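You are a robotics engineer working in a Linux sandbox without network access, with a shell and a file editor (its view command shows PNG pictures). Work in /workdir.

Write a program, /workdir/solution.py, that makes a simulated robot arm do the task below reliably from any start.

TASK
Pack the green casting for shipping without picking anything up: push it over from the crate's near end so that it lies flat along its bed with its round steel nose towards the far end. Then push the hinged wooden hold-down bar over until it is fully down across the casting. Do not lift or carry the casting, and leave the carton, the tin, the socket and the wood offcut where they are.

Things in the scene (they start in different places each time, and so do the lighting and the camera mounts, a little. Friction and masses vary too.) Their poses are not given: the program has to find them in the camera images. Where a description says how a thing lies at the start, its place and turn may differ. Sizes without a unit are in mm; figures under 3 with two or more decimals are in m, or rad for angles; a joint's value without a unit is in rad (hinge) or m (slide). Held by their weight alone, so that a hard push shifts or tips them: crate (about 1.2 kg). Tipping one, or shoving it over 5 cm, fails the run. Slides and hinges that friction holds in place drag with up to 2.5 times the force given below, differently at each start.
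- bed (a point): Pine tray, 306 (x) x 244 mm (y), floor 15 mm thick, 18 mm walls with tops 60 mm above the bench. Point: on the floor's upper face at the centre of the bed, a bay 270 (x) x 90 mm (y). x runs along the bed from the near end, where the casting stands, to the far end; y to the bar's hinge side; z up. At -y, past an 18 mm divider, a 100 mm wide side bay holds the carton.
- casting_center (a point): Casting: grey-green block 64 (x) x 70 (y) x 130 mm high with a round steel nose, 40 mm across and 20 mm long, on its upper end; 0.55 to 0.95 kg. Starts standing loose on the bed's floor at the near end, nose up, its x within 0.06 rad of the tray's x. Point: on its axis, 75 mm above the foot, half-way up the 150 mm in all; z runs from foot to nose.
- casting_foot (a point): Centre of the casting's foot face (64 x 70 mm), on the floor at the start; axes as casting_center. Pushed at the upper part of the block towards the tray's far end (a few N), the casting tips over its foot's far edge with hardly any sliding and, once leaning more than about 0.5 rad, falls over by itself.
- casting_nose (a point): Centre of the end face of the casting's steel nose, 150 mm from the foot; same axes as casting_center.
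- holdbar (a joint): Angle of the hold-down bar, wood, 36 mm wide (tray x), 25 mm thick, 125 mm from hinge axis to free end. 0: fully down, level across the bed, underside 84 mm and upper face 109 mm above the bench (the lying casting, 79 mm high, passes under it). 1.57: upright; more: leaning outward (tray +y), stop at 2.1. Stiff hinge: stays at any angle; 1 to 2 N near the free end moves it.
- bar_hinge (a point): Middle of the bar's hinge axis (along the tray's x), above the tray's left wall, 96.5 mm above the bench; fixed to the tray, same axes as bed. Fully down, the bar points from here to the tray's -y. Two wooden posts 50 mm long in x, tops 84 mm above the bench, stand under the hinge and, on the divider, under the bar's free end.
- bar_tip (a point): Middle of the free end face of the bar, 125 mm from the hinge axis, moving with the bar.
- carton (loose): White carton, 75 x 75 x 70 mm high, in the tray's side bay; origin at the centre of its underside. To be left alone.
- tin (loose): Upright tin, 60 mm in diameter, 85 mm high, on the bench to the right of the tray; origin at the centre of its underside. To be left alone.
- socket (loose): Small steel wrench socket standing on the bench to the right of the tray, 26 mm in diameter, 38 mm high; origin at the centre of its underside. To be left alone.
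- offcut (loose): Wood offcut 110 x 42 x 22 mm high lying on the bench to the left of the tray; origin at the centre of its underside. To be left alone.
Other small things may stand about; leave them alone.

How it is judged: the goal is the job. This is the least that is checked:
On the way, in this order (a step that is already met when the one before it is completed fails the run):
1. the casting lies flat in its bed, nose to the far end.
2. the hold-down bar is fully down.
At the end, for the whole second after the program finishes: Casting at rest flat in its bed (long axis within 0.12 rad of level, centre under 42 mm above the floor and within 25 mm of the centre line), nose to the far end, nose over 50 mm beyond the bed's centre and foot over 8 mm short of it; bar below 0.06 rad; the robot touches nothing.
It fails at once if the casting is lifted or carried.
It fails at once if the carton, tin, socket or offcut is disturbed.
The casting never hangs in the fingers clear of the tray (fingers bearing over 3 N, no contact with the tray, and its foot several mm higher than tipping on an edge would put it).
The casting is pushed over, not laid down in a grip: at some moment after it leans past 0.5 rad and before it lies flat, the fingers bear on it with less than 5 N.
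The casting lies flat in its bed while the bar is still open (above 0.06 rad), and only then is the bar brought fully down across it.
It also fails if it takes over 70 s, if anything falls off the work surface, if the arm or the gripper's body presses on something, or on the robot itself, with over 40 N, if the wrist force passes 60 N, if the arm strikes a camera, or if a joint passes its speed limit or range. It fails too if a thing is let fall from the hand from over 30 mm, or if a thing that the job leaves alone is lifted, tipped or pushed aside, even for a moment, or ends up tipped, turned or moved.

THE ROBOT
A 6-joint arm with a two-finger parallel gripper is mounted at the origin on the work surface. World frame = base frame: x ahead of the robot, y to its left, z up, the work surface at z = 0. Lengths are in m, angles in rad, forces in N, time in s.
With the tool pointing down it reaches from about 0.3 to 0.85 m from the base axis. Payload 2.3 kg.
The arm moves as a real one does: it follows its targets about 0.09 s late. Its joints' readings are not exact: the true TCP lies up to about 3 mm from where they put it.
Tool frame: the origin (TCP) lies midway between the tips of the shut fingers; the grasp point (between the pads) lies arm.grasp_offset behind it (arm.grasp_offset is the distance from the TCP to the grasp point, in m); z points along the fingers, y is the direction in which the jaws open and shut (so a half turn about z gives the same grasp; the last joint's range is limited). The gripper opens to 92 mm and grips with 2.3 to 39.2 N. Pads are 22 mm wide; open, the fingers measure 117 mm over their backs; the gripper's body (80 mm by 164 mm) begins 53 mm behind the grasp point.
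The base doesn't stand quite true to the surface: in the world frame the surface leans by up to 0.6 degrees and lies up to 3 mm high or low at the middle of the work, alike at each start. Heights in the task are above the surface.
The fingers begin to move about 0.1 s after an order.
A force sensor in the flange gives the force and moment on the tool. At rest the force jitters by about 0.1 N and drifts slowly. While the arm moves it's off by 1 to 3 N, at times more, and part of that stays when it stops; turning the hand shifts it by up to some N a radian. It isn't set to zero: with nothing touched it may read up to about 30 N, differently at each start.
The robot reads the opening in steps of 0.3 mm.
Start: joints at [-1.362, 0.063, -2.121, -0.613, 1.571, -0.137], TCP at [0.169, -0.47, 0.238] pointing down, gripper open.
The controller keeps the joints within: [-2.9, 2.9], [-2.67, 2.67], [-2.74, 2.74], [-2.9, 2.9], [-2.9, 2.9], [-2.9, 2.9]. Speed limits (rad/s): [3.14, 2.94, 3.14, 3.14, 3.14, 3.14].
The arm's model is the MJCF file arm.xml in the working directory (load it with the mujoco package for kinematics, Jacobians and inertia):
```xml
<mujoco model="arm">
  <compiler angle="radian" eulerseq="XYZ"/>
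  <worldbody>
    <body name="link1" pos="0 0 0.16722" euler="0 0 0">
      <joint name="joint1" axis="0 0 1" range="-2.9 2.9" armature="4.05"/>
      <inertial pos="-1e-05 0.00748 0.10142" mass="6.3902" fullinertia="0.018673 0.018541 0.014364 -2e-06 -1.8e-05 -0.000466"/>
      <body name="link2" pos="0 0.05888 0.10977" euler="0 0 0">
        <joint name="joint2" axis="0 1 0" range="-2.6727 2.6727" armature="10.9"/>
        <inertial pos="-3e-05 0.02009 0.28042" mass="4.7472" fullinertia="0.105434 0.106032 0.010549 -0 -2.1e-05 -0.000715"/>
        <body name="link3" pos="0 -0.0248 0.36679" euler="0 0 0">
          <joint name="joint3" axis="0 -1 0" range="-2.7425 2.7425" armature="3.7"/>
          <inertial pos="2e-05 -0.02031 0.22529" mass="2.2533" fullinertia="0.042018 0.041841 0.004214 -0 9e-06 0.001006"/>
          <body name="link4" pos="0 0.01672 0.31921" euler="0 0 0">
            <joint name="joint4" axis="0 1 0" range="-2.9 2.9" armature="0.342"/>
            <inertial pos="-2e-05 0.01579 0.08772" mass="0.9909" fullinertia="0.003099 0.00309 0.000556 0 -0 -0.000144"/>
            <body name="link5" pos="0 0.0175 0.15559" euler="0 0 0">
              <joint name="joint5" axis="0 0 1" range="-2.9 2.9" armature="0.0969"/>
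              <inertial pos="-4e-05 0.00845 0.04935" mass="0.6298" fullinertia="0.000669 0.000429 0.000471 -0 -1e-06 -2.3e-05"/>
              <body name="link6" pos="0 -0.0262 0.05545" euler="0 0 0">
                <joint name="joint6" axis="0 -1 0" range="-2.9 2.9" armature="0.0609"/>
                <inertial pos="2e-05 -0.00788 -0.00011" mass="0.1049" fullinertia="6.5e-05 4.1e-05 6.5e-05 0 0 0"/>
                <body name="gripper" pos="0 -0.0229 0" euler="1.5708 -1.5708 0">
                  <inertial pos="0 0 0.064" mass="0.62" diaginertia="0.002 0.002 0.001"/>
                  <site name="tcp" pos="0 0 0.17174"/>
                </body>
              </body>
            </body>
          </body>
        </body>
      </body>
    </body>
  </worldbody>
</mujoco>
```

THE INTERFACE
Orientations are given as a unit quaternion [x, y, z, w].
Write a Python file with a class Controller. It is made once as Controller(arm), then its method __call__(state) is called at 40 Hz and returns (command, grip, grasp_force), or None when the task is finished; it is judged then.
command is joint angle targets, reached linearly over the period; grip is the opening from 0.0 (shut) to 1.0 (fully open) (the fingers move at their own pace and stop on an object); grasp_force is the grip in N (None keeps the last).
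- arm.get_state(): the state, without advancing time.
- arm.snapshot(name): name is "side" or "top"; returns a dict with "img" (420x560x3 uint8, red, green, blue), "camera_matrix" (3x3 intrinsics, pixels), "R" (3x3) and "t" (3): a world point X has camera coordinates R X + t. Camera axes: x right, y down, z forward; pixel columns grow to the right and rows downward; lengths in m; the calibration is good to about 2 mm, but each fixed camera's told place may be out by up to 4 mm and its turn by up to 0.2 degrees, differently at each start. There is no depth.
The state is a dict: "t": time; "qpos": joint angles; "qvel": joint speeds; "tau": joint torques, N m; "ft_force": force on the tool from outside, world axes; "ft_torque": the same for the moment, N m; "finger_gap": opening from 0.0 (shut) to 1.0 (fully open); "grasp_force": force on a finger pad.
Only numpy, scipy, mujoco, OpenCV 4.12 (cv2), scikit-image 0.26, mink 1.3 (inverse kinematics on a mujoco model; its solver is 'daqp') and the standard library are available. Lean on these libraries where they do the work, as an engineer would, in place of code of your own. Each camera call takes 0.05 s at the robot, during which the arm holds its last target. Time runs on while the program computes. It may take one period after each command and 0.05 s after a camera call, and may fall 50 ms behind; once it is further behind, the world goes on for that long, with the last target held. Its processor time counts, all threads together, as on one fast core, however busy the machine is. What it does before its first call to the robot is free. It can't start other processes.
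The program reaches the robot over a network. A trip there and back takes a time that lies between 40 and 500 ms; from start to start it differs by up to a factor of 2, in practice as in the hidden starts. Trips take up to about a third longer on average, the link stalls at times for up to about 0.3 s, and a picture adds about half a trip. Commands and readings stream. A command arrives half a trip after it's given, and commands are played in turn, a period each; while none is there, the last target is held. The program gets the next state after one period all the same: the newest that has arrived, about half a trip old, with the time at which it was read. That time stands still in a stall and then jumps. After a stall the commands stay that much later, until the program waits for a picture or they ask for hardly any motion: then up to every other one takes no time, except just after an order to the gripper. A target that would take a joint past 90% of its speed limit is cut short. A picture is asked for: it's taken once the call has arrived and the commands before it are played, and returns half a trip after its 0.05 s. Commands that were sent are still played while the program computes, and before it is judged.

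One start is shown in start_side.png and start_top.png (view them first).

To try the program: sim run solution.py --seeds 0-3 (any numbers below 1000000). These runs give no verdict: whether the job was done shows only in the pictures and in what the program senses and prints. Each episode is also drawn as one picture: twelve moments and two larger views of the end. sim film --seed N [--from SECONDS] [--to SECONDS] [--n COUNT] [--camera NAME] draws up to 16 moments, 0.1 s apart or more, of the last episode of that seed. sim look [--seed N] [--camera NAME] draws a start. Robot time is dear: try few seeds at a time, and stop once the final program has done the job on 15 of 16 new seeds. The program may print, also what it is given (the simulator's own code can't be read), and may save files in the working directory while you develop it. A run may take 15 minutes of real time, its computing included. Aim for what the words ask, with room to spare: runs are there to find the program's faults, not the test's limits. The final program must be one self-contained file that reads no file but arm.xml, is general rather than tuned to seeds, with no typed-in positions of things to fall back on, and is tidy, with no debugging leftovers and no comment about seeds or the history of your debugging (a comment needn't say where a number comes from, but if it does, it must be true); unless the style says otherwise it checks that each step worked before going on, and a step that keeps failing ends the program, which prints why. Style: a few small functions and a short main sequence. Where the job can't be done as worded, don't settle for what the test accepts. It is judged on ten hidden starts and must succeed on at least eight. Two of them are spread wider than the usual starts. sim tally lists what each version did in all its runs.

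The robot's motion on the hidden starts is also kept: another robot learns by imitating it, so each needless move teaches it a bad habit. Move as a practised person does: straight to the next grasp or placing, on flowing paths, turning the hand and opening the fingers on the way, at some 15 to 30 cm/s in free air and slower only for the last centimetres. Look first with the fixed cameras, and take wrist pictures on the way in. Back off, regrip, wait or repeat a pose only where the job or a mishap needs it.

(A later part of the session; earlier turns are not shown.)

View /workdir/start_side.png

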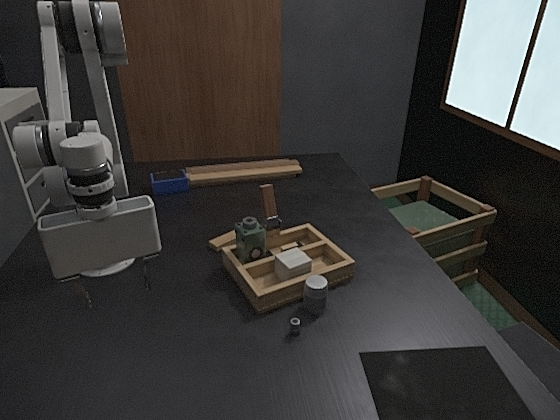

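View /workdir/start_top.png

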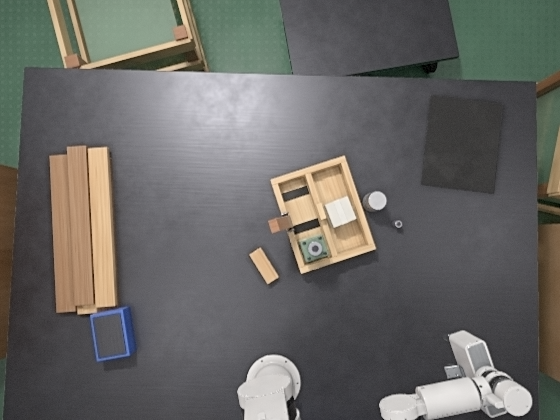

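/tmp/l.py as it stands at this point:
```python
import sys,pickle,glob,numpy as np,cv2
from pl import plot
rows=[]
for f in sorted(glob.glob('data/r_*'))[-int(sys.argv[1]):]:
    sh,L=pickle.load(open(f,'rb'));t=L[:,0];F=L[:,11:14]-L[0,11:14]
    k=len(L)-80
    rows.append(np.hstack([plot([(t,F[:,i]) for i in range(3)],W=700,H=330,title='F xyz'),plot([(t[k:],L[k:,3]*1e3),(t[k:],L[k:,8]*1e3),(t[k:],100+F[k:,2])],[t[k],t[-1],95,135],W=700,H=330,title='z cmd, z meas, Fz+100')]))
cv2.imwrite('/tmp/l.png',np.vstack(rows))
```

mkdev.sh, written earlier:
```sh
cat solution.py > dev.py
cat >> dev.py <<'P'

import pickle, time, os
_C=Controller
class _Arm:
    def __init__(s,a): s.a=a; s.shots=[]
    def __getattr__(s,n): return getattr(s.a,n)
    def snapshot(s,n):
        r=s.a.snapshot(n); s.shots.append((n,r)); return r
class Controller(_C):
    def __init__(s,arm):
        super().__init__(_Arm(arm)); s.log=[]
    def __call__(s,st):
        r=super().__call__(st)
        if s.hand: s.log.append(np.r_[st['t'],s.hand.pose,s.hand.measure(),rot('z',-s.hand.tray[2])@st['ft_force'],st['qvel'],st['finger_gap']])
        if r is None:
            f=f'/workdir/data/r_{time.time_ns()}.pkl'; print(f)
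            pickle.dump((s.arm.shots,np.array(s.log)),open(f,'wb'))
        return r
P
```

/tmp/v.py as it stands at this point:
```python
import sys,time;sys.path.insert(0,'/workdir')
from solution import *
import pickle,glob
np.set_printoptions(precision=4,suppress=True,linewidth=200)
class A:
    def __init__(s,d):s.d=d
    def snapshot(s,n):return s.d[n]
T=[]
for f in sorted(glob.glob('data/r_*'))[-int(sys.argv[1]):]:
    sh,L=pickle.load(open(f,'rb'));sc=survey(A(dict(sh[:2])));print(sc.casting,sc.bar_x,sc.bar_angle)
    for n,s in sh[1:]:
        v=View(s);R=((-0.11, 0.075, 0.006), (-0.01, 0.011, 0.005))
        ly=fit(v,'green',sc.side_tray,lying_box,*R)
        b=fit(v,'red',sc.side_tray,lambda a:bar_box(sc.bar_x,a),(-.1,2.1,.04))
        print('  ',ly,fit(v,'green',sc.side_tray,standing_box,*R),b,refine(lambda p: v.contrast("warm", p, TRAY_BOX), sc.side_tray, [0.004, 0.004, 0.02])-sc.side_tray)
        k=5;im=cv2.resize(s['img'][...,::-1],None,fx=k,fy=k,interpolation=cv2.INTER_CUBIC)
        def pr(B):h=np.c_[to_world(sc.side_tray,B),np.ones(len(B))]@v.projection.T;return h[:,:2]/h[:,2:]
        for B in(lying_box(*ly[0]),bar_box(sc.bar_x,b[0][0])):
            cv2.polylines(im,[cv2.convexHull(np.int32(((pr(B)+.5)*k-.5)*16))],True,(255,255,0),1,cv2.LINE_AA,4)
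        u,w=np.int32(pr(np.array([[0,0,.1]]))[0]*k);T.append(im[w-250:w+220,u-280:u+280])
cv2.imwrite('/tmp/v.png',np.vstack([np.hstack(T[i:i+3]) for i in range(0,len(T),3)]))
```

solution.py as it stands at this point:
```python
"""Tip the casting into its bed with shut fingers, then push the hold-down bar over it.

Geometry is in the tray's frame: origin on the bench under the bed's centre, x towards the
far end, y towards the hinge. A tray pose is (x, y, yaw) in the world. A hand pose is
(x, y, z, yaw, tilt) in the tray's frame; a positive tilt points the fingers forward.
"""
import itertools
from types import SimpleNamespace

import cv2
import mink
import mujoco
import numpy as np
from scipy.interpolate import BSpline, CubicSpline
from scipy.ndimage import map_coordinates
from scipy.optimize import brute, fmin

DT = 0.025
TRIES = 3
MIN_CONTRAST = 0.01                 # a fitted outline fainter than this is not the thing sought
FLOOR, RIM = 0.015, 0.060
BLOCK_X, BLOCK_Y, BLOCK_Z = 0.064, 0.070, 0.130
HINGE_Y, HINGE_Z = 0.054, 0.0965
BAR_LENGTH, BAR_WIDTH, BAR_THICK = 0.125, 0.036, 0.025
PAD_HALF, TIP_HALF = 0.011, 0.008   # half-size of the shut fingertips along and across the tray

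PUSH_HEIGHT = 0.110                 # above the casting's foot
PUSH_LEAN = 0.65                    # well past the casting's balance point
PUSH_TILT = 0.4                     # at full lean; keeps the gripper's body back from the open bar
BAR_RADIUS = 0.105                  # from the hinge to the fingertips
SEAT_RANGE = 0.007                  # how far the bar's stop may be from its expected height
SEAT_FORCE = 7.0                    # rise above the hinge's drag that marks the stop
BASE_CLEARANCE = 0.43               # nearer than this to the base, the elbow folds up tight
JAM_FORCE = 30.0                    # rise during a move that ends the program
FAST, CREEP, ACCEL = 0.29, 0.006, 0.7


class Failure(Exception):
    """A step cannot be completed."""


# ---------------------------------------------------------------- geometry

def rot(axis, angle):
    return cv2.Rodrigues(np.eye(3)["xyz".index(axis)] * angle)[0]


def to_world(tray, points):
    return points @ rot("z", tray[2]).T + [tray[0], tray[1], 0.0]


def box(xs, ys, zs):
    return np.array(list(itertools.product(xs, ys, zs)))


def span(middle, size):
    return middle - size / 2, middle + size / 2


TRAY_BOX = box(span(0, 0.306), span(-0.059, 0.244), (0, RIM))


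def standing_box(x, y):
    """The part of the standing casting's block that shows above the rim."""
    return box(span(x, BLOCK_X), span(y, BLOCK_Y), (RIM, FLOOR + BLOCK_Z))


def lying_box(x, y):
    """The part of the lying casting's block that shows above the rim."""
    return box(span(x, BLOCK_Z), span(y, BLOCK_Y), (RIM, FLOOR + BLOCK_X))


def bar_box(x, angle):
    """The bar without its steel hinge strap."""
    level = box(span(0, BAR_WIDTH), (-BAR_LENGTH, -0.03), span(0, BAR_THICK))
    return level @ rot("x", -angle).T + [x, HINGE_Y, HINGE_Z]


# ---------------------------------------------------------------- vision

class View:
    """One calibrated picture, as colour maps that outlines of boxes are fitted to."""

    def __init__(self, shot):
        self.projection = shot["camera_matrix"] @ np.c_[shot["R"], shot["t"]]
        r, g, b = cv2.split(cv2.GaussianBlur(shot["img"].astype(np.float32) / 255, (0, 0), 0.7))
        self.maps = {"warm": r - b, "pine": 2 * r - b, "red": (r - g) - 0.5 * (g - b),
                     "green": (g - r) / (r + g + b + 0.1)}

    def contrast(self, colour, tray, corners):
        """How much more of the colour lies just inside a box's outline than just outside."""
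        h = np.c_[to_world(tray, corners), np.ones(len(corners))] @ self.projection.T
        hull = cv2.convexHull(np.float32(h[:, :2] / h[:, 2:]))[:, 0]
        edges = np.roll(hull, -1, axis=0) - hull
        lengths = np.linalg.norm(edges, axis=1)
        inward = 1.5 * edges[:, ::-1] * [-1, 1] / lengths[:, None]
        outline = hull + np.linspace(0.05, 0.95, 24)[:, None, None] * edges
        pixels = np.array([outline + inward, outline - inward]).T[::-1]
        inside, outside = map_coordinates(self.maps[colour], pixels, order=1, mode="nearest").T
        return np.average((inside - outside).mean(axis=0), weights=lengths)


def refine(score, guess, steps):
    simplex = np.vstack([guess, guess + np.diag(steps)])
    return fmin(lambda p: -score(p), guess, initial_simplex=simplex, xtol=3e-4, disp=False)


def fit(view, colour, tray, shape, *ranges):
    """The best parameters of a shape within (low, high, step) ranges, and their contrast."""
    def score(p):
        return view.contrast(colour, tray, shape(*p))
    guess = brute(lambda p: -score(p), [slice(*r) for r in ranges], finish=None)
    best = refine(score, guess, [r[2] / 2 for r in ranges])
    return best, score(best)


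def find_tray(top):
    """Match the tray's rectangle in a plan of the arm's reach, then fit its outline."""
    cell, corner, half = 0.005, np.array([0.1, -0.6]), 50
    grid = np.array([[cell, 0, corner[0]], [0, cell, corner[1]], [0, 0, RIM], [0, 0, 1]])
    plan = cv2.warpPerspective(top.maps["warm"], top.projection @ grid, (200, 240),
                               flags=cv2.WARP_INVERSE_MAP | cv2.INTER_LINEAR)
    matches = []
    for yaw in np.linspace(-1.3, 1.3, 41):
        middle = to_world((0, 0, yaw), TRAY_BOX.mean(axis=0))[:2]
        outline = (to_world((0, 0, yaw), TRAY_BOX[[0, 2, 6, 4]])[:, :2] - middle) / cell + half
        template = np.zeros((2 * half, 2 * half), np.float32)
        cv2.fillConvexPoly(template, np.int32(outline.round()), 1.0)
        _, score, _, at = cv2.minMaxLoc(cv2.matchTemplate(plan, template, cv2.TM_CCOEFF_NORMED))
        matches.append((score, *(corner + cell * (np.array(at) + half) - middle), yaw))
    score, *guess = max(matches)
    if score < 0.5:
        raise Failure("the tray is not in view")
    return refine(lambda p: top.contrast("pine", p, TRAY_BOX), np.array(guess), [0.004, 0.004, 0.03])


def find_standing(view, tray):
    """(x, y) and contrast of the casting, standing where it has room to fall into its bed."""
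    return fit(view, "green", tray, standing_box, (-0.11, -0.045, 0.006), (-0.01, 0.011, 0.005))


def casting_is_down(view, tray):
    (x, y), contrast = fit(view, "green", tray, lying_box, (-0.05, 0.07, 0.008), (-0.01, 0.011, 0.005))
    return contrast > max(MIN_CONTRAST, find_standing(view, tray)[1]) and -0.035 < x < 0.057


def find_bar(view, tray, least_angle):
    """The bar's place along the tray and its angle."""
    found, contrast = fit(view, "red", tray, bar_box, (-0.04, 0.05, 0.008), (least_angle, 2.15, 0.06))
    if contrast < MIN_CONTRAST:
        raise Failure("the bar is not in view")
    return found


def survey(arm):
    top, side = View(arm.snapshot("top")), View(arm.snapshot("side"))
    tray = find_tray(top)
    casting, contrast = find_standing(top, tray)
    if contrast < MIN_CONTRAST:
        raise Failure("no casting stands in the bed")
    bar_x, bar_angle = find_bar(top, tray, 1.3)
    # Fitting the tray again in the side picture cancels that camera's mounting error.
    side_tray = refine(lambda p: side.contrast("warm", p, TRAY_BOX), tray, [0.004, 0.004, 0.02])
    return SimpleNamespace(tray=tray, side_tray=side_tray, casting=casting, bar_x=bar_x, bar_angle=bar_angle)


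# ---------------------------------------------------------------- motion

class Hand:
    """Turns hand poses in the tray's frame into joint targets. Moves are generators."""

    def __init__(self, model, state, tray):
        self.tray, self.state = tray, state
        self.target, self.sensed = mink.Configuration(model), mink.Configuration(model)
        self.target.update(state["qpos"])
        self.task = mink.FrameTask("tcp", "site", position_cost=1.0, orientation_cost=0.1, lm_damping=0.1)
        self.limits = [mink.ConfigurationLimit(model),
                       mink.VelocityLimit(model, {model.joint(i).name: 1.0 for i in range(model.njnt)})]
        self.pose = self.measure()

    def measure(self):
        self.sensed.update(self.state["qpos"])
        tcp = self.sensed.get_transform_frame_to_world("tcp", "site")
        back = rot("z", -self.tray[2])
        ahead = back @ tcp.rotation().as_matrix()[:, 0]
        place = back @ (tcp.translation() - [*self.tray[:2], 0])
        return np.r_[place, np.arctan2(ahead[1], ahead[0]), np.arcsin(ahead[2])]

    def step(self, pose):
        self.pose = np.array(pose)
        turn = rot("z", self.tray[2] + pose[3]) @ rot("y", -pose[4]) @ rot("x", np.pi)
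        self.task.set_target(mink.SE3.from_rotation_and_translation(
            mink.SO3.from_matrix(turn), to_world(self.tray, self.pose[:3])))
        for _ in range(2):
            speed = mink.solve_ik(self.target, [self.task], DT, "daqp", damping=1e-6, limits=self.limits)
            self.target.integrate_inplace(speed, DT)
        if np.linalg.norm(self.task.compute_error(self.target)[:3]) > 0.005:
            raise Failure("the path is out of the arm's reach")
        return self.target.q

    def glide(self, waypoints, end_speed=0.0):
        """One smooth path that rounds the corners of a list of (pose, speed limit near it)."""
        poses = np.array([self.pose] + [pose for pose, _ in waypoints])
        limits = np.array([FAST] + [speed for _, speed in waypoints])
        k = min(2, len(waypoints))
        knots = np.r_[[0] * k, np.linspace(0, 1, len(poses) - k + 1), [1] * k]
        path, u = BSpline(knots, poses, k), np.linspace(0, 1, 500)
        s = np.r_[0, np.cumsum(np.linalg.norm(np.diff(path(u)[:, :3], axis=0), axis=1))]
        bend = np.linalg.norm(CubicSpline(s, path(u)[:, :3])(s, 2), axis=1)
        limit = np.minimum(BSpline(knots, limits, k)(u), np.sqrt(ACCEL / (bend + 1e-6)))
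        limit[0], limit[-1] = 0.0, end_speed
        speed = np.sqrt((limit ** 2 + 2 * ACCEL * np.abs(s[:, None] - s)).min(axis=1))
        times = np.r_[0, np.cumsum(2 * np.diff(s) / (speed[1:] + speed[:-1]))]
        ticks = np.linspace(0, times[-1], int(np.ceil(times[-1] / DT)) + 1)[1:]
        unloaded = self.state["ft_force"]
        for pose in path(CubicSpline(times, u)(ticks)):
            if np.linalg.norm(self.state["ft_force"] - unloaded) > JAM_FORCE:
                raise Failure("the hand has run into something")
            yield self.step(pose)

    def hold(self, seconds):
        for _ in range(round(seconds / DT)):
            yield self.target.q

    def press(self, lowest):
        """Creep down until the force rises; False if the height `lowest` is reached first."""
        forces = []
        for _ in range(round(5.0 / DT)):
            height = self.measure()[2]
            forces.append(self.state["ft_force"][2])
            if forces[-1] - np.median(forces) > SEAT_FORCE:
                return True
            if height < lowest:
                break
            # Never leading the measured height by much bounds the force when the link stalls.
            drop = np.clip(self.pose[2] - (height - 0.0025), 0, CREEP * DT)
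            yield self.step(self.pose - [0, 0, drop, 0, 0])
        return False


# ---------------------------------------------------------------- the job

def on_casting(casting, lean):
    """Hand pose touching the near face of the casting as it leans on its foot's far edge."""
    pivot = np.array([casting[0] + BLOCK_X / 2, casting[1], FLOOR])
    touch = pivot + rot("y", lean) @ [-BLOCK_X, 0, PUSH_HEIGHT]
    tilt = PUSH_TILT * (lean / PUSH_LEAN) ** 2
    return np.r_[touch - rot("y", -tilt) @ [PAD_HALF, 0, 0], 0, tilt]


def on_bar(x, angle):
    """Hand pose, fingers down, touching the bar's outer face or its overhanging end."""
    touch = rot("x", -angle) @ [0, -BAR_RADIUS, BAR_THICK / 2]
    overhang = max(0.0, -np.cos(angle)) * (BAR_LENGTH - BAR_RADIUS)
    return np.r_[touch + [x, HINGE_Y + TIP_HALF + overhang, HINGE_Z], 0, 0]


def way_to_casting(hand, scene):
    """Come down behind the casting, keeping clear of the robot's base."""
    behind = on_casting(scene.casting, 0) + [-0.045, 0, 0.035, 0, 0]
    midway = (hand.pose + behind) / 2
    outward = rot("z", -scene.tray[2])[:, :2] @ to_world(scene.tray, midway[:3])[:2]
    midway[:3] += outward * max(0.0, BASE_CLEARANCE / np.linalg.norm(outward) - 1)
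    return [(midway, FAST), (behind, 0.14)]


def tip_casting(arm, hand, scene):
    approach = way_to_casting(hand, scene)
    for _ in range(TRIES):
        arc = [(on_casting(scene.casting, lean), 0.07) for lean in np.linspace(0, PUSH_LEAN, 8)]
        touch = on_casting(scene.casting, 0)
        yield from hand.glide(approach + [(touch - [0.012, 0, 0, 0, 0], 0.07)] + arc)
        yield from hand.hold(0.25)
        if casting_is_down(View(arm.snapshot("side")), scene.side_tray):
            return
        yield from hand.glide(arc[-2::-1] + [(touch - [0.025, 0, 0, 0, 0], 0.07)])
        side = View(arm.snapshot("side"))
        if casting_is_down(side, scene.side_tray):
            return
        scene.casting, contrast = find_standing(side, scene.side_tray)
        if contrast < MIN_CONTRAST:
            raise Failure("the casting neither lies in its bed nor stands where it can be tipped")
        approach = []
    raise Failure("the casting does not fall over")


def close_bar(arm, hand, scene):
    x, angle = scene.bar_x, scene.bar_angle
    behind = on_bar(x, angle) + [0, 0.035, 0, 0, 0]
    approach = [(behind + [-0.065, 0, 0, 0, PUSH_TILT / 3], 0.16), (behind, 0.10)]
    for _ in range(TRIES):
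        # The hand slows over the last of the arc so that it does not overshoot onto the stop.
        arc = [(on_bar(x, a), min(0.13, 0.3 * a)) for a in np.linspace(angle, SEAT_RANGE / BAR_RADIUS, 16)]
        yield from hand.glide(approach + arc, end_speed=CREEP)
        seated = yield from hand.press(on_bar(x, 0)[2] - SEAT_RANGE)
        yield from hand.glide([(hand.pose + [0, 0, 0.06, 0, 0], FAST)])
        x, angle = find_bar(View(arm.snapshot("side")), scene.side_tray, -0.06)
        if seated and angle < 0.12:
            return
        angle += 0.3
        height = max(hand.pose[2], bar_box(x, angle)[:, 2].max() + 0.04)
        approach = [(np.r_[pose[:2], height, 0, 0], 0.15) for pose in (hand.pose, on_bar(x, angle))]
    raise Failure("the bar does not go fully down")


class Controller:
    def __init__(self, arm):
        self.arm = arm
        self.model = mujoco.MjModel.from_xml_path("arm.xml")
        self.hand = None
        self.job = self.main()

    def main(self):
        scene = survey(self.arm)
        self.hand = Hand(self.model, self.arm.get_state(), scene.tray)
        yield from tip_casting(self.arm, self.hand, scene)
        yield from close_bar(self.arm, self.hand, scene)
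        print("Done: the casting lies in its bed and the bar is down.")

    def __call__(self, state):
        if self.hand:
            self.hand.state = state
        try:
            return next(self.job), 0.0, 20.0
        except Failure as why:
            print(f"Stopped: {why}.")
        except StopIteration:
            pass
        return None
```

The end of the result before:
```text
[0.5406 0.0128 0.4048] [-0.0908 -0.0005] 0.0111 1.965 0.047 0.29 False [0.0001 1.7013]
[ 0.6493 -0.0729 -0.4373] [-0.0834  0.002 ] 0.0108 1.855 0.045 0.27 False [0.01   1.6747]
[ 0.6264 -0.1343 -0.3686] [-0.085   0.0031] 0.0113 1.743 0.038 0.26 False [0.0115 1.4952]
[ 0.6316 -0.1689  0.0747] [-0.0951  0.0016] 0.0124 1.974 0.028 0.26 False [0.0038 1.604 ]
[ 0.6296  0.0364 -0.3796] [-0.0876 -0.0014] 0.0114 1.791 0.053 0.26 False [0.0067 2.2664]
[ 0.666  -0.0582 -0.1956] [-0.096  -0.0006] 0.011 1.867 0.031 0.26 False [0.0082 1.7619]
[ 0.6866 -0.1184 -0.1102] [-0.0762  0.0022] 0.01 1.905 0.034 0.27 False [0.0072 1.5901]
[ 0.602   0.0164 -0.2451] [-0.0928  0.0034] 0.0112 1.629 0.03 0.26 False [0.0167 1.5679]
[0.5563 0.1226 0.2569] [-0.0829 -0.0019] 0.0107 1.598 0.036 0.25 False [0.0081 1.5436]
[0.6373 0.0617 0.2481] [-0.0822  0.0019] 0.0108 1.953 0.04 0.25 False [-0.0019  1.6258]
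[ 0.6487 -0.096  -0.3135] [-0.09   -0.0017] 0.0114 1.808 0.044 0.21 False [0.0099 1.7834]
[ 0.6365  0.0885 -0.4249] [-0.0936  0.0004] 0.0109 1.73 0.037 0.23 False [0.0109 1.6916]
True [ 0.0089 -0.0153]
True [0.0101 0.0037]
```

```bash
cd /workdir; python - <<'E'
s=open('solution.py').read()
a=s.index("def lying_box");b=s.index("def bar_box")
s=s[:a]+'''def lying_box(foot_x, y, slope):
    """The part of the fallen casting's block that shows above the rim; slope raises the nose."""
    level = box((0, BLOCK_Z), span(y, BLOCK_Y), (RIM - FLOOR, BLOCK_X))
    return level @ rot("y", -slope).T + [foot_x, 0, FLOOR]


'''+s[b:]
a=s.index("def casting_is_down");b=s.index("def find_bar")
s=s[:a]+'''def casting_is_down(view, tray):
    (foot_x, _, slope), contrast = fit(view, "green", tray, lying_box,
                                       (-0.11, 0.0, 0.008), (-0.006, 0.007, 0.006), (0.0, 0.5, 0.12))
    fallen = contrast > max(MIN_CONTRAST, find_standing(view, tray)[1])
    return fallen and slope < 0.15 and -0.1 < foot_x < -0.008


'''+s[b:]
open('solution.py','w').write(s)
E
cat > /tmp/v.py <<'E'
import sys,time;sys.path.insert(0,'/workdir')
from solution import *
import pickle,glob
np.set_printoptions(precision=3,suppress=True,linewidth=200)
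class A:
    def __init__(s,d):s.d=d
    def snapshot(s,n):return s.d[n]
T=[]
for f in sorted(glob.glob('data/r_*'))[-int(sys.argv[1]):]:
    sh,L=pickle.load(open(f,'rb'));sc=survey(A(dict(sh[:2])));v=View(sh[2][1])
    ly=fit(v,'green',sc.side_tray,lying_box,(-0.11, 0.0, 0.008), (-0.006, 0.007, 0.006), (0.0, 0.5, 0.12))
    b=find_bar(View(sh[-1][1]),sc.side_tray,-.06)
    def pr(B):h=np.c_[to_world(sc.side_tray,B),np.ones(len(B))]@v.projection.T;return h[:,:2]/h[:,2:]
    # image shift of the tray's side bay and carton between first and last side picture
    g=[cv2.GaussianBlur(cv2.cvtColor(x[1]['img'],cv2.COLOR_RGB2GRAY).astype('f'),(0,0),.8) for x in (sh[1],sh[-1])]
    M=np.zeros(g[0].shape,'uint8');cv2.fillConvexPoly(M,cv2.convexHull(np.int32(pr(box((-.16,.16),(-.19,-.1),(0,.06))))),255)
    try: w=cv2.findTransformECC(g[0],g[1],np.eye(2,3,dtype='f'),cv2.MOTION_TRANSLATION,(3,50,1e-5),M,1)[1][:,2]*3
    except Exception: w=None
    print(f[-10:-4],len(sh),sc.tray,sc.casting,'bar %.2f'%sc.bar_angle,'| lying',ly[0],'%.3f/%.3f'%(ly[1],find_standing(v,sc.side_tray)[1]),'| bar',b,'zmin %.1f'%(L[:,8].min()*1e3),'shift mm',w)
    for s,B in((sh[2][1],lying_box(*ly[0])),(sh[-1][1],bar_box(*b))):
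        k=3;im=cv2.resize(s['img'][...,::-1],None,fx=k,fy=k,interpolation=cv2.INTER_CUBIC)
        cv2.polylines(im,[cv2.convexHull(np.int32(((pr(B)+.5)*k-.5)*16))],True,(255,255,0),1,cv2.LINE_AA,4)
        u,w=np.int32(pr(np.array([[0,-.03,.08]]))[0]*k);T.append(im[w-170:w+200,u-220:u+220])
while len(T)%4:T.append(T[0]*0)
cv2.imwrite('/tmp/v.png',np.vstack([np.hstack(T[i:i+4]) for i in range(0,len(T),4)]))
E
python /tmp/v.py 2; sh mkdev.sh; sim run dev.py --seeds 2-5; python /tmp/v.py 4;python /tmp/l.py 4
```

View /tmp/v.png

View /tmp/l.png

```text
203286 4 [0.541 0.013 0.405] [-0.091 -0.001] bar 1.96 | lying [-0.059 -0.005  0.074] 0.035/0.015 | bar [ 0.009 -0.015] zmin 108.3 shift mm [-0.676 -0.288]
075334 4 [ 0.649 -0.073 -0.437] [-0.083  0.002] bar 1.85 | lying [-0.052  0.006  0.586] 0.032/0.009 | bar [0.01  0.004] zmin 108.2 shift mm [-0.251  0.022]
seed 2: ran (12.1 s)
  peaks (forces smoothed over 0.04 s; joint_speed as a share of its limit): {'wrist_N': 20.79, 'joint_speed': 0.46}
  printed:
    Done: the casting lies in its bed and the bar is down.
    /workdir/data/r_1799217588019590028.pkl
seed 3: ran (12.85 s, 0.16 s of it while the program computed)
  peaks (forces smoothed over 0.04 s; joint_speed as a share of its limit): {'wrist_N': 22.49, 'joint_speed': 0.33}
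  printed:
    Done: the casting lies in its bed and the bar is down.
    /workdir/data/r_1799217585941889042.pkl
seed 4: ran (12.92 s)
  peaks (forces smoothed over 0.04 s; joint_speed as a share of its limit): {'wrist_N': 17.91, 'joint_speed': 0.46}
  printed:
    Done: the casting lies in its bed and the bar is down.
    /workdir/data/r_1799217588074818950.pkl
seed 5: ran (12.67 s)
  peaks (forces smoothed over 0.04 s; joint_speed as a share of its limit): {'wrist_N': 18.97, 'joint_speed': 0.41}
  printed:
    Done: the casting lies in its bed and the bar is down.
    /workdir/data/r_1799217587171160716.pkl
seed 2 drawn, picture: /workdir/pics/film_18_2.png
seed 3 drawn, picture: /workdir/pics/film_18_3.png
seed 4 drawn, picture: /workdir/pics/film_18_4.png
seed 5 drawn, picture: /workdir/pics/film_18_5.png
4 run
889042 4 [ 0.632 -0.169  0.075] [-0.095  0.002] bar 1.97 | lying [-0.063 -0.001 -0.009] 0.030/0.012 | bar [ 0.012 -0.041] zmin 108.2 shift mm [-0.071 -0.042]
160716 4 [ 0.666 -0.058 -0.196] [-0.096 -0.001] bar 1.87 | lying [-0.066 -0.002 -0.011] 0.036/0.015 | bar [0.01  0.002] zmin 108.1 shift mm [-0.354 -0.191]
590028 4 [ 0.626 -0.134 -0.369] [-0.085  0.003] bar 1.74 | lying [-0.055  0.001 -0.023] 0.035/0.002 | bar [ 0.01  -0.032] zmin 108.4 shift mm [ 0.074 -0.153]
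818950 4 [ 0.63   0.036 -0.38 ] [-0.088 -0.001] bar 1.79 | lying [-0.055  0.002  0.011] 0.040/0.006 | bar [ 0.01  -0.033] zmin 108.3 shift mm [-0.441  0.203]
```

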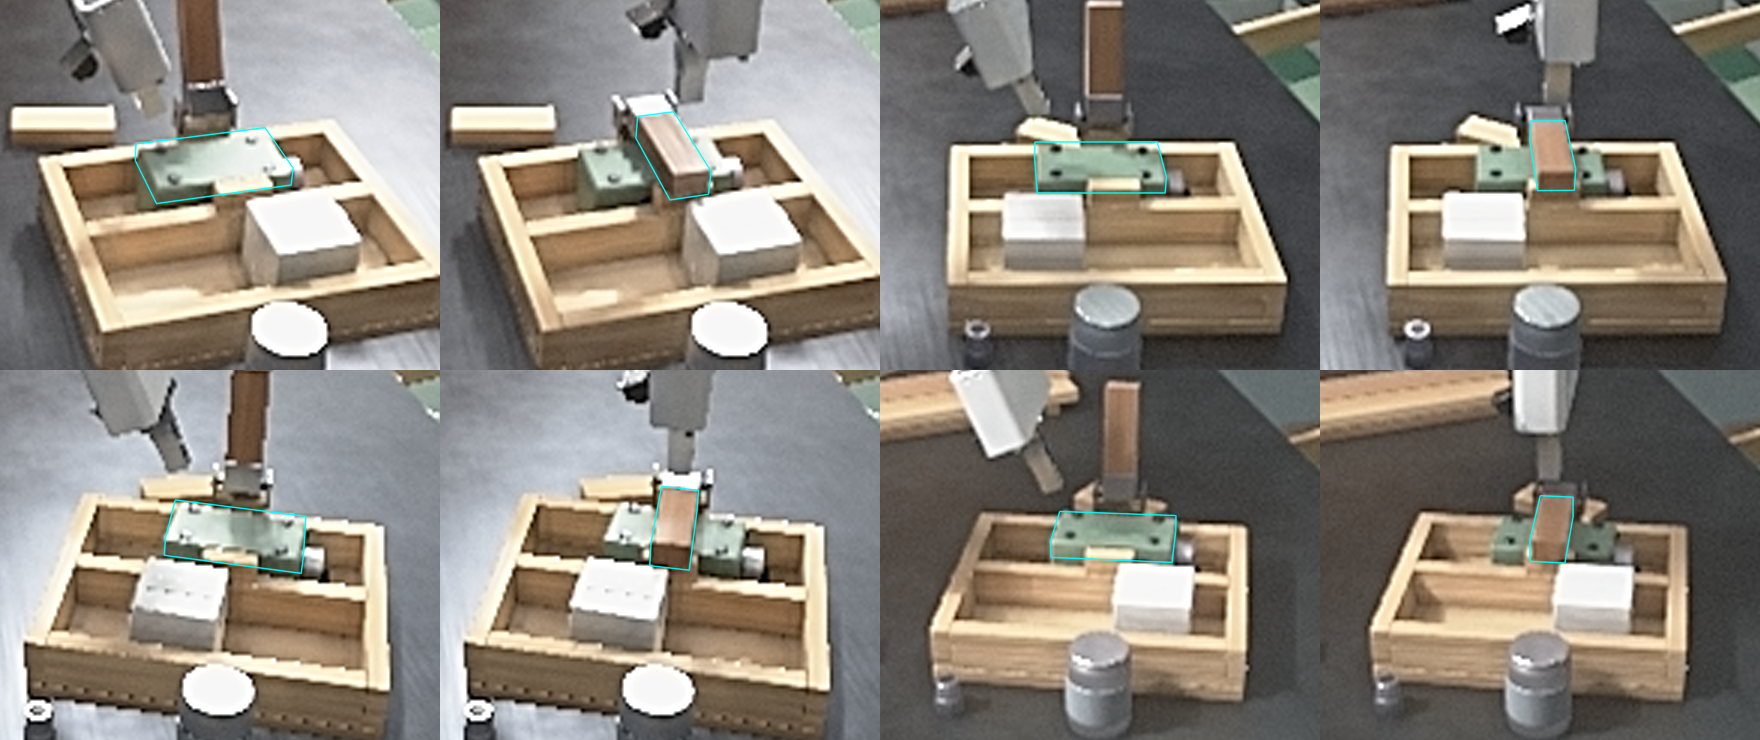

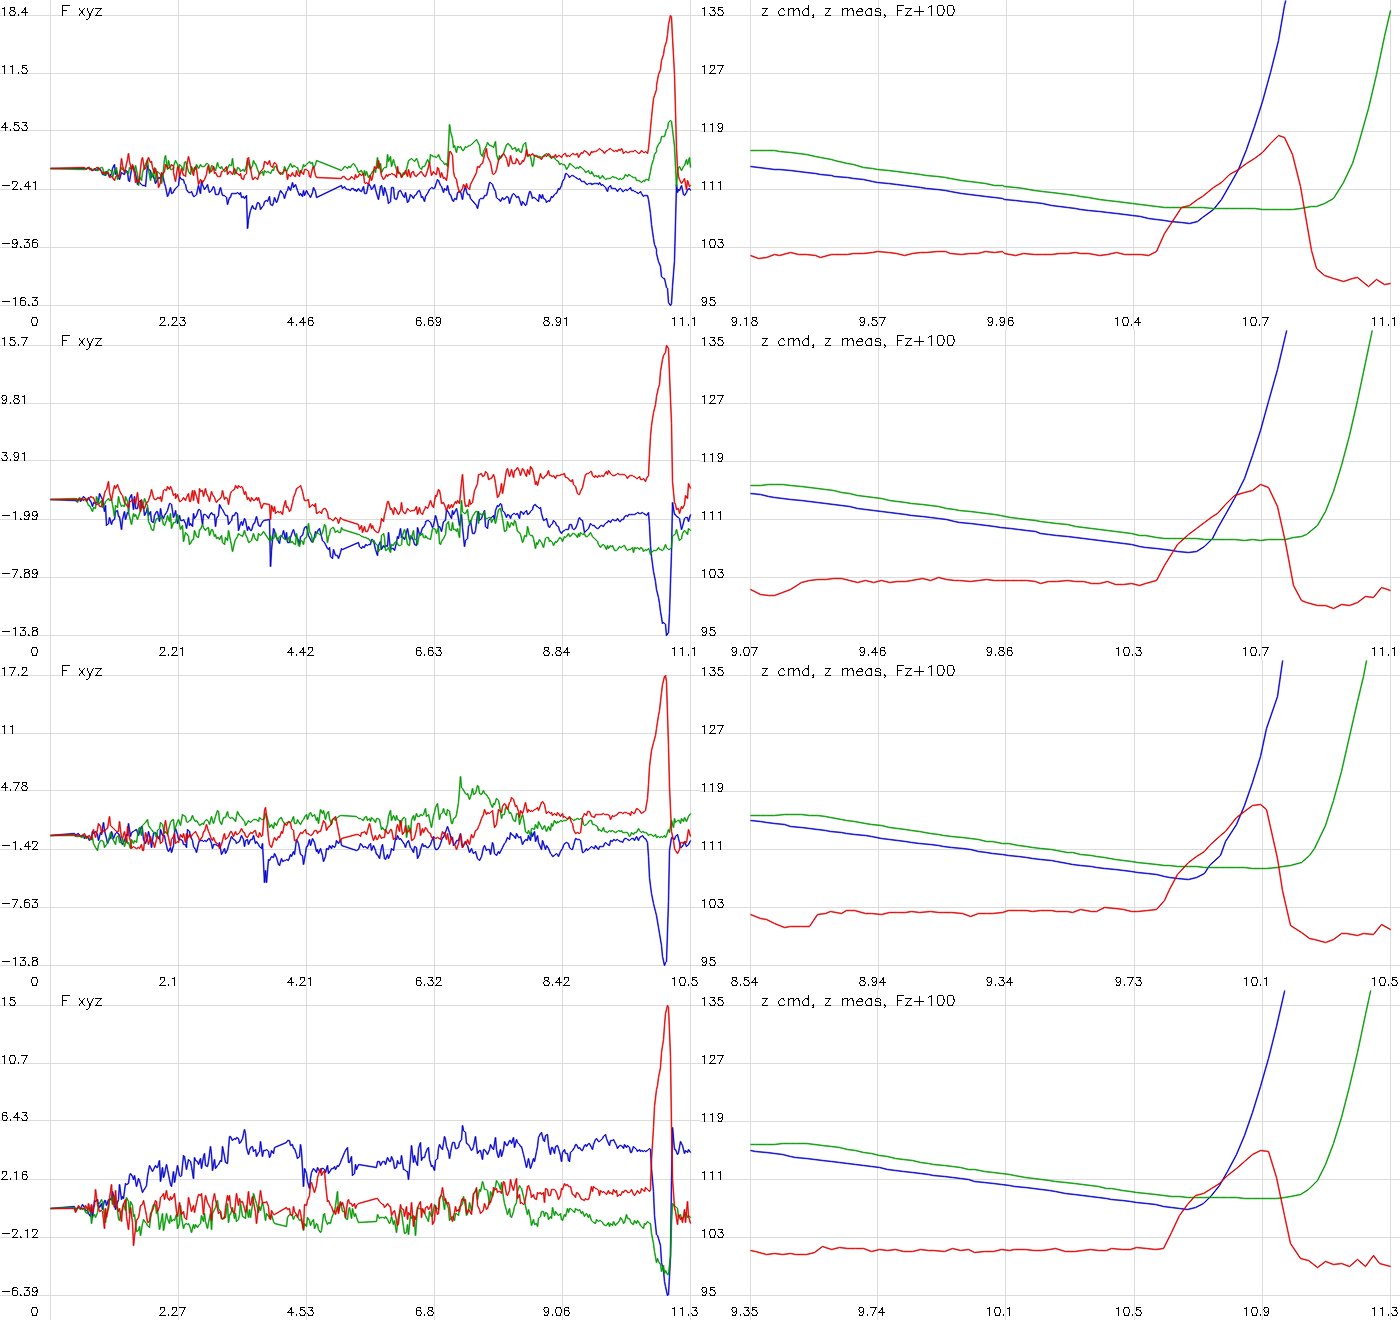

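```bash
cd /workdir; python - <<'E'
s=open('solution.py').read()
s=s.replace("def glide(self, waypoints, end_speed=0.0):","def glide(self, waypoints, end_speed=0.0, jam_force=JAM_FORCE):")
s=s.replace('unloaded = self.state["ft_force"]','force = self.state["ft_force"]').replace("- unloaded) > JAM_FORCE","- force) > jam_force")
s=s.replace("[0, 0, 0.06, 0, 0], FAST)])","[0, 0, 0.06, 0, 0], FAST)], jam_force=np.inf)")
s=s.replace("SEAT_RANGE = 0.007","SEAT_RANGE = 0.006").replace("# rise during a move that ends","# change during a move that ends")
open('solution.py','w').write(s)
import pickle,glob,numpy as np
for f in sorted(glob.glob('data/r_*')):
    L=pickle.load(open(f,'rb'))[1]; print(np.argmax(L[:,-1]<0.02)*.025, L[-1,-1])
E
sh mkdev.sh; cp dev.py fault.py; cat >> fault.py <<'E'
_oc,_ob,_cd,_fb=on_casting,on_bar,casting_is_down,find_bar
S=dict(c=0,b=0)
def on_casting(c,l): return _oc(c,l*(1 if S['c'] else .45))
def on_bar(x,a): return _ob(x,a if S['b']>1 else .7+a*.63)
def casting_is_down(v,t):
    r=_cd(v,t);S['c']+=1;print('down',r);return r
def find_bar(v,t,l):
    r=_fb(v,t,l);S['b']+=1;print('bar',r);return r
E
sim run fault.py --seeds 6
```

```text
0.9750000000000001 0.003485079503376171
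0.9750000000000001 0.003485079503376171
1.05 0.003485079503376171
1.0 0.003485079503376171
0.9750000000000001 0.003485079503376171
1.0 0.003485079503376171
seed 6: ran (19.52 s, 0.15 s of it while the program computed)
  peaks (forces smoothed over 0.04 s; joint_speed as a share of its limit): {'wrist_N': 18.53, 'joint_speed': 0.33}
  printed:
    bar [0.0099551  1.90503628]
    down False
    down False
    down True
    bar [0.01348556 0.65921203]
    bar [ 0.01417827 -0.02280364]
    Done: the casting lies in its bed and the bar is down.
    /workdir/data/r_1799217654368929159.pkl
seed 6 drawn, picture: /workdir/pics/film_19_6.png
1 run
```

View /workdir/pics/film_19_6.png

```bash
cd /workdir; cat solution.py
```

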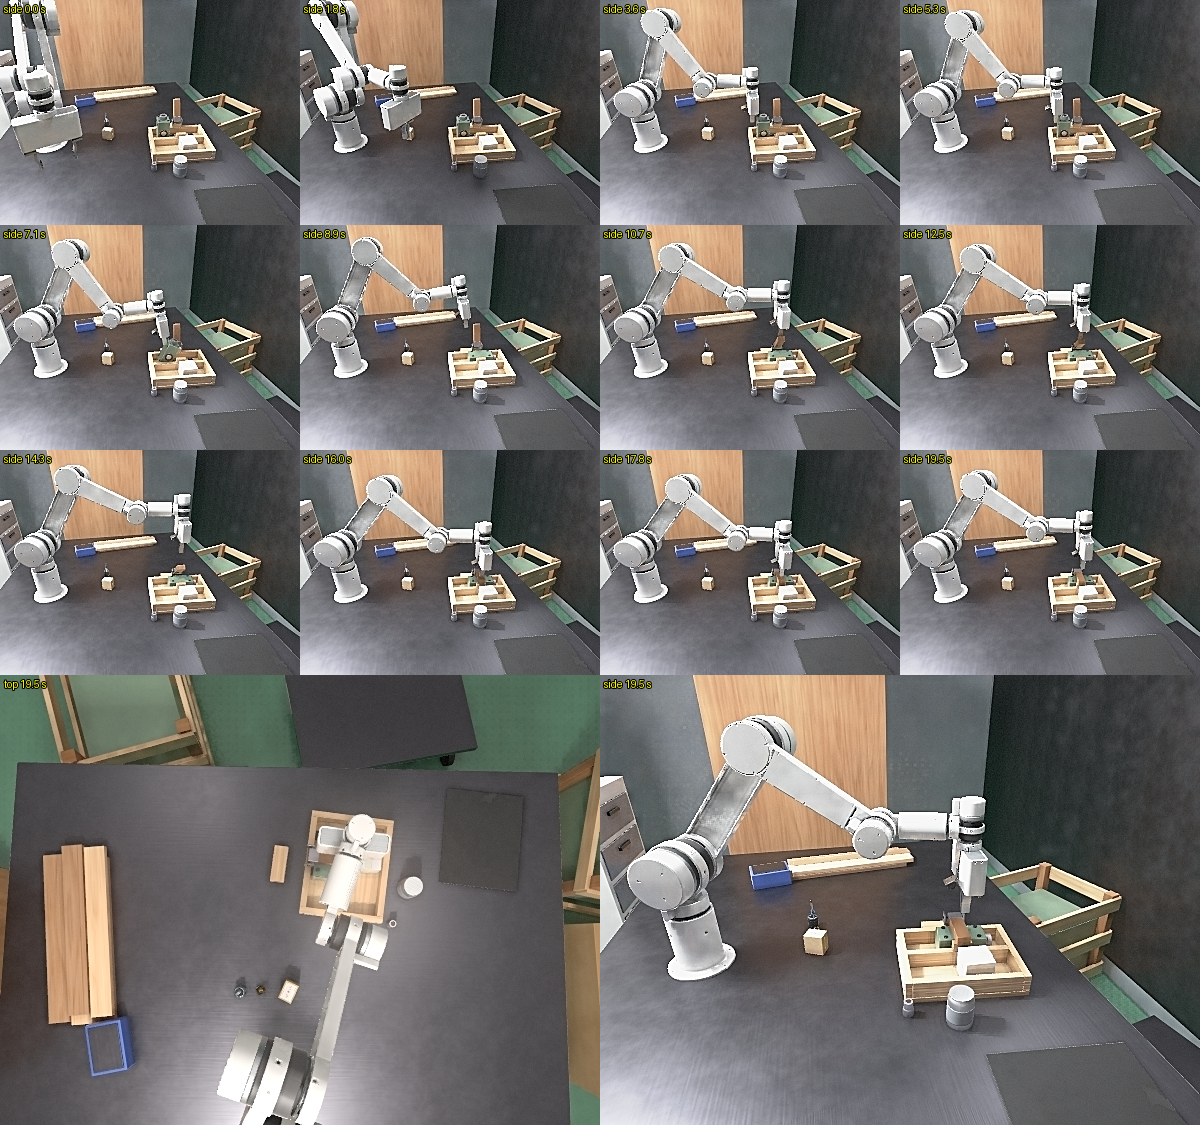

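```text
"""Tip the casting into its bed with shut fingers, then push the hold-down bar over it.

Geometry is in the tray's frame: origin on the bench under the bed's centre, x towards the
far end, y towards the hinge. A tray pose is (x, y, yaw) in the world. A hand pose is
(x, y, z, yaw, tilt) in the tray's frame; a positive tilt points the fingers forward.
"""
import itertools
from types import SimpleNamespace

import cv2
import mink
import mujoco
import numpy as np
from scipy.interpolate import BSpline, CubicSpline
from scipy.ndimage import map_coordinates
from scipy.optimize import brute, fmin

DT = 0.025
TRIES = 3
MIN_CONTRAST = 0.01                 # a fitted outline fainter than this is not the thing sought
FLOOR, RIM = 0.015, 0.060
BLOCK_X, BLOCK_Y, BLOCK_Z = 0.064, 0.070, 0.130
HINGE_Y, HINGE_Z = 0.054, 0.0965
BAR_LENGTH, BAR_WIDTH, BAR_THICK = 0.125, 0.036, 0.025
PAD_HALF, TIP_HALF = 0.011, 0.008   # half-size of the shut fingertips along and across the tray

PUSH_HEIGHT = 0.110                 # above the casting's foot
PUSH_LEAN = 0.65                    # well past the casting's balance point
PUSH_TILT = 0.4                     # at full lean; keeps the gripper's body back from the open bar
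BAR_RADIUS = 0.105                  # from the hinge to the fingertips
SEAT_RANGE = 0.006                  # how far the bar's stop may be from its expected height
SEAT_FORCE = 7.0                    # rise above the hinge's drag that marks the stop
BASE_CLEARANCE = 0.43               # nearer than this to the base, the elbow folds up tight
JAM_FORCE = 30.0                    # change during a move that ends the program
FAST, CREEP, ACCEL = 0.29, 0.006, 0.7


class Failure(Exception):
    """A step cannot be completed."""


# ---------------------------------------------------------------- geometry

def rot(axis, angle):
    return cv2.Rodrigues(np.eye(3)["xyz".index(axis)] * angle)[0]


def to_world(tray, points):
    return points @ rot("z", tray[2]).T + [tray[0], tray[1], 0.0]


def box(xs, ys, zs):
    return np.array(list(itertools.product(xs, ys, zs)))


def span(middle, size):
    return middle - size / 2, middle + size / 2


TRAY_BOX = box(span(0, 0.306), span(-0.059, 0.244), (0, RIM))


def standing_box(x, y):
    """The part of the standing casting's block that shows above the rim."""
    return box(span(x, BLOCK_X), span(y, BLOCK_Y), (RIM, FLOOR + BLOCK_Z))


def lying_box(foot_x, y, slope):
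    """The part of the fallen casting's block that shows above the rim; slope raises the nose."""
    level = box((0, BLOCK_Z), span(y, BLOCK_Y), (RIM - FLOOR, BLOCK_X))
    return level @ rot("y", -slope).T + [foot_x, 0, FLOOR]


def bar_box(x, angle):
    """The bar without its steel hinge strap."""
    level = box(span(0, BAR_WIDTH), (-BAR_LENGTH, -0.03), span(0, BAR_THICK))
    return level @ rot("x", -angle).T + [x, HINGE_Y, HINGE_Z]


# ---------------------------------------------------------------- vision

class View:
    """One calibrated picture, as colour maps that outlines of boxes are fitted to."""

    def __init__(self, shot):
        self.projection = shot["camera_matrix"] @ np.c_[shot["R"], shot["t"]]
        r, g, b = cv2.split(cv2.GaussianBlur(shot["img"].astype(np.float32) / 255, (0, 0), 0.7))
        self.maps = {"warm": r - b, "pine": 2 * r - b, "red": (r - g) - 0.5 * (g - b),
                     "green": (g - r) / (r + g + b + 0.1)}

    def contrast(self, colour, tray, corners):
        """How much more of the colour lies just inside a box's outline than just outside."""
        h = np.c_[to_world(tray, corners), np.ones(len(corners))] @ self.projection.T
        hull = cv2.convexHull(np.float32(h[:, :2] / h[:, 2:]))[:, 0]
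        edges = np.roll(hull, -1, axis=0) - hull
        lengths = np.linalg.norm(edges, axis=1)
        inward = 1.5 * edges[:, ::-1] * [-1, 1] / lengths[:, None]
        outline = hull + np.linspace(0.05, 0.95, 24)[:, None, None] * edges
        pixels = np.array([outline + inward, outline - inward]).T[::-1]
        inside, outside = map_coordinates(self.maps[colour], pixels, order=1, mode="nearest").T
        return np.average((inside - outside).mean(axis=0), weights=lengths)


def refine(score, guess, steps):
    simplex = np.vstack([guess, guess + np.diag(steps)])
    return fmin(lambda p: -score(p), guess, initial_simplex=simplex, xtol=3e-4, disp=False)


def fit(view, colour, tray, shape, *ranges):
    """The best parameters of a shape within (low, high, step) ranges, and their contrast."""
    def score(p):
        return view.contrast(colour, tray, shape(*p))
    guess = brute(lambda p: -score(p), [slice(*r) for r in ranges], finish=None)
    best = refine(score, guess, [r[2] / 2 for r in ranges])
    return best, score(best)


def find_tray(top):
    """Match the tray's rectangle in a plan of the arm's reach, then fit its outline."""
    cell, corner, half = 0.005, np.array([0.1, -0.6]), 50
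    grid = np.array([[cell, 0, corner[0]], [0, cell, corner[1]], [0, 0, RIM], [0, 0, 1]])
    plan = cv2.warpPerspective(top.maps["warm"], top.projection @ grid, (200, 240),
                               flags=cv2.WARP_INVERSE_MAP | cv2.INTER_LINEAR)
    matches = []
    for yaw in np.linspace(-1.3, 1.3, 41):
        middle = to_world((0, 0, yaw), TRAY_BOX.mean(axis=0))[:2]
        outline = (to_world((0, 0, yaw), TRAY_BOX[[0, 2, 6, 4]])[:, :2] - middle) / cell + half
        template = np.zeros((2 * half, 2 * half), np.float32)
        cv2.fillConvexPoly(template, np.int32(outline.round()), 1.0)
        _, score, _, at = cv2.minMaxLoc(cv2.matchTemplate(plan, template, cv2.TM_CCOEFF_NORMED))
        matches.append((score, *(corner + cell * (np.array(at) + half) - middle), yaw))
    score, *guess = max(matches)
    if score < 0.5:
        raise Failure("the tray is not in view")
    return refine(lambda p: top.contrast("pine", p, TRAY_BOX), np.array(guess), [0.004, 0.004, 0.03])


def find_standing(view, tray):
    """(x, y) and contrast of the casting, standing where it has room to fall into its bed."""
    return fit(view, "green", tray, standing_box, (-0.11, -0.045, 0.006), (-0.01, 0.011, 0.005))


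def casting_is_down(view, tray):
    (foot_x, _, slope), contrast = fit(view, "green", tray, lying_box,
                                       (-0.11, 0.0, 0.008), (-0.006, 0.007, 0.006), (0.0, 0.5, 0.12))
    fallen = contrast > max(MIN_CONTRAST, find_standing(view, tray)[1])
    return fallen and slope < 0.15 and -0.1 < foot_x < -0.008


def find_bar(view, tray, least_angle):
    """The bar's place along the tray and its angle."""
    found, contrast = fit(view, "red", tray, bar_box, (-0.04, 0.05, 0.008), (least_angle, 2.15, 0.06))
    if contrast < MIN_CONTRAST:
        raise Failure("the bar is not in view")
    return found


def survey(arm):
    top, side = View(arm.snapshot("top")), View(arm.snapshot("side"))
    tray = find_tray(top)
    casting, contrast = find_standing(top, tray)
    if contrast < MIN_CONTRAST:
        raise Failure("no casting stands in the bed")
    bar_x, bar_angle = find_bar(top, tray, 1.3)
    # Fitting the tray again in the side picture cancels that camera's mounting error.
    side_tray = refine(lambda p: side.contrast("warm", p, TRAY_BOX), tray, [0.004, 0.004, 0.02])
    return SimpleNamespace(tray=tray, side_tray=side_tray, casting=casting, bar_x=bar_x, bar_angle=bar_angle)


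# ---------------------------------------------------------------- motion

class Hand:
    """Turns hand poses in the tray's frame into joint targets. Moves are generators."""

    def __init__(self, model, state, tray):
        self.tray, self.state = tray, state
        self.target, self.sensed = mink.Configuration(model), mink.Configuration(model)
        self.target.update(state["qpos"])
        self.task = mink.FrameTask("tcp", "site", position_cost=1.0, orientation_cost=0.1, lm_damping=0.1)
        self.limits = [mink.ConfigurationLimit(model),
                       mink.VelocityLimit(model, {model.joint(i).name: 1.0 for i in range(model.njnt)})]
        self.pose = self.measure()

    def measure(self):
        self.sensed.update(self.state["qpos"])
        tcp = self.sensed.get_transform_frame_to_world("tcp", "site")
        back = rot("z", -self.tray[2])
        ahead = back @ tcp.rotation().as_matrix()[:, 0]
        place = back @ (tcp.translation() - [*self.tray[:2], 0])
        return np.r_[place, np.arctan2(ahead[1], ahead[0]), np.arcsin(ahead[2])]

    def step(self, pose):
        self.pose = np.array(pose)
        turn = rot("z", self.tray[2] + pose[3]) @ rot("y", -pose[4]) @ rot("x", np.pi)
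        self.task.set_target(mink.SE3.from_rotation_and_translation(
            mink.SO3.from_matrix(turn), to_world(self.tray, self.pose[:3])))
        for _ in range(2):
            speed = mink.solve_ik(self.target, [self.task], DT, "daqp", damping=1e-6, limits=self.limits)
            self.target.integrate_inplace(speed, DT)
        if np.linalg.norm(self.task.compute_error(self.target)[:3]) > 0.005:
            raise Failure("the path is out of the arm's reach")
        return self.target.q

    def glide(self, waypoints, end_speed=0.0, jam_force=JAM_FORCE):
        """One smooth path that rounds the corners of a list of (pose, speed limit near it)."""
        poses = np.array([self.pose] + [pose for pose, _ in waypoints])
        limits = np.array([FAST] + [speed for _, speed in waypoints])
        k = min(2, len(waypoints))
        knots = np.r_[[0] * k, np.linspace(0, 1, len(poses) - k + 1), [1] * k]
        path, u = BSpline(knots, poses, k), np.linspace(0, 1, 500)
        s = np.r_[0, np.cumsum(np.linalg.norm(np.diff(path(u)[:, :3], axis=0), axis=1))]
        bend = np.linalg.norm(CubicSpline(s, path(u)[:, :3])(s, 2), axis=1)
        limit = np.minimum(BSpline(knots, limits, k)(u), np.sqrt(ACCEL / (bend + 1e-6)))
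        limit[0], limit[-1] = 0.0, end_speed
        speed = np.sqrt((limit ** 2 + 2 * ACCEL * np.abs(s[:, None] - s)).min(axis=1))
        times = np.r_[0, np.cumsum(2 * np.diff(s) / (speed[1:] + speed[:-1]))]
        ticks = np.linspace(0, times[-1], int(np.ceil(times[-1] / DT)) + 1)[1:]
        force = self.state["ft_force"]
        for pose in path(CubicSpline(times, u)(ticks)):
            if np.linalg.norm(self.state["ft_force"] - force) > jam_force:
                raise Failure("the hand has run into something")
            yield self.step(pose)

    def hold(self, seconds):
        for _ in range(round(seconds / DT)):
            yield self.target.q

    def press(self, lowest):
        """Creep down until the force rises; False if the height `lowest` is reached first."""
        forces = []
        for _ in range(round(5.0 / DT)):
            height = self.measure()[2]
            forces.append(self.state["ft_force"][2])
            if forces[-1] - np.median(forces) > SEAT_FORCE:
                return True
            if height < lowest:
                break
            # Never leading the measured height by much bounds the force when the link stalls.
            drop = np.clip(self.pose[2] - (height - 0.0025), 0, CREEP * DT)
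            yield self.step(self.pose - [0, 0, drop, 0, 0])
        return False


# ---------------------------------------------------------------- the job

def on_casting(casting, lean):
    """Hand pose touching the near face of the casting as it leans on its foot's far edge."""
    pivot = np.array([casting[0] + BLOCK_X / 2, casting[1], FLOOR])
    touch = pivot + rot("y", lean) @ [-BLOCK_X, 0, PUSH_HEIGHT]
    tilt = PUSH_TILT * (lean / PUSH_LEAN) ** 2
    return np.r_[touch - rot("y", -tilt) @ [PAD_HALF, 0, 0], 0, tilt]


def on_bar(x, angle):
    """Hand pose, fingers down, touching the bar's outer face or its overhanging end."""
    touch = rot("x", -angle) @ [0, -BAR_RADIUS, BAR_THICK / 2]
    overhang = max(0.0, -np.cos(angle)) * (BAR_LENGTH - BAR_RADIUS)
    return np.r_[touch + [x, HINGE_Y + TIP_HALF + overhang, HINGE_Z], 0, 0]


def way_to_casting(hand, scene):
    """Come down behind the casting, keeping clear of the robot's base."""
    behind = on_casting(scene.casting, 0) + [-0.045, 0, 0.035, 0, 0]
    midway = (hand.pose + behind) / 2
    outward = rot("z", -scene.tray[2])[:, :2] @ to_world(scene.tray, midway[:3])[:2]
    midway[:3] += outward * max(0.0, BASE_CLEARANCE / np.linalg.norm(outward) - 1)
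    return [(midway, FAST), (behind, 0.14)]


def tip_casting(arm, hand, scene):
    approach = way_to_casting(hand, scene)
    for _ in range(TRIES):
        arc = [(on_casting(scene.casting, lean), 0.07) for lean in np.linspace(0, PUSH_LEAN, 8)]
        touch = on_casting(scene.casting, 0)
        yield from hand.glide(approach + [(touch - [0.012, 0, 0, 0, 0], 0.07)] + arc)
        yield from hand.hold(0.25)
        if casting_is_down(View(arm.snapshot("side")), scene.side_tray):
            return
        yield from hand.glide(arc[-2::-1] + [(touch - [0.025, 0, 0, 0, 0], 0.07)])
        side = View(arm.snapshot("side"))
        if casting_is_down(side, scene.side_tray):
            return
        scene.casting, contrast = find_standing(side, scene.side_tray)
        if contrast < MIN_CONTRAST:
            raise Failure("the casting neither lies in its bed nor stands where it can be tipped")
        approach = []
    raise Failure("the casting does not fall over")


def close_bar(arm, hand, scene):
    x, angle = scene.bar_x, scene.bar_angle
    behind = on_bar(x, angle) + [0, 0.035, 0, 0, 0]
    approach = [(behind + [-0.065, 0, 0, 0, PUSH_TILT / 3], 0.16), (behind, 0.10)]
    for _ in range(TRIES):
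        # The hand slows over the last of the arc so that it does not overshoot onto the stop.
        arc = [(on_bar(x, a), min(0.13, 0.3 * a)) for a in np.linspace(angle, SEAT_RANGE / BAR_RADIUS, 16)]
        yield from hand.glide(approach + arc, end_speed=CREEP)
        seated = yield from hand.press(on_bar(x, 0)[2] - SEAT_RANGE)
        yield from hand.glide([(hand.pose + [0, 0, 0.06, 0, 0], FAST)], jam_force=np.inf)
        x, angle = find_bar(View(arm.snapshot("side")), scene.side_tray, -0.06)
        if seated and angle < 0.12:
            return
        angle += 0.3
        height = max(hand.pose[2], bar_box(x, angle)[:, 2].max() + 0.04)
        approach = [(np.r_[pose[:2], height, 0, 0], 0.15) for pose in (hand.pose, on_bar(x, angle))]
    raise Failure("the bar does not go fully down")


class Controller:
    def __init__(self, arm):
        self.arm = arm
        self.model = mujoco.MjModel.from_xml_path("arm.xml")
        self.hand = None
        self.job = self.main()

    def main(self):
        scene = survey(self.arm)
        self.hand = Hand(self.model, self.arm.get_state(), scene.tray)
        yield from tip_casting(self.arm, self.hand, scene)
        yield from close_bar(self.arm, self.hand, scene)
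        print("Done: the casting lies in its bed and the bar is down.")

    def __call__(self, state):
        if self.hand:
            self.hand.state = state
        try:
            return next(self.job), 0.0, 20.0
        except Failure as why:
            print(f"Stopped: {why}.")
        except StopIteration:
            pass
        return None
```

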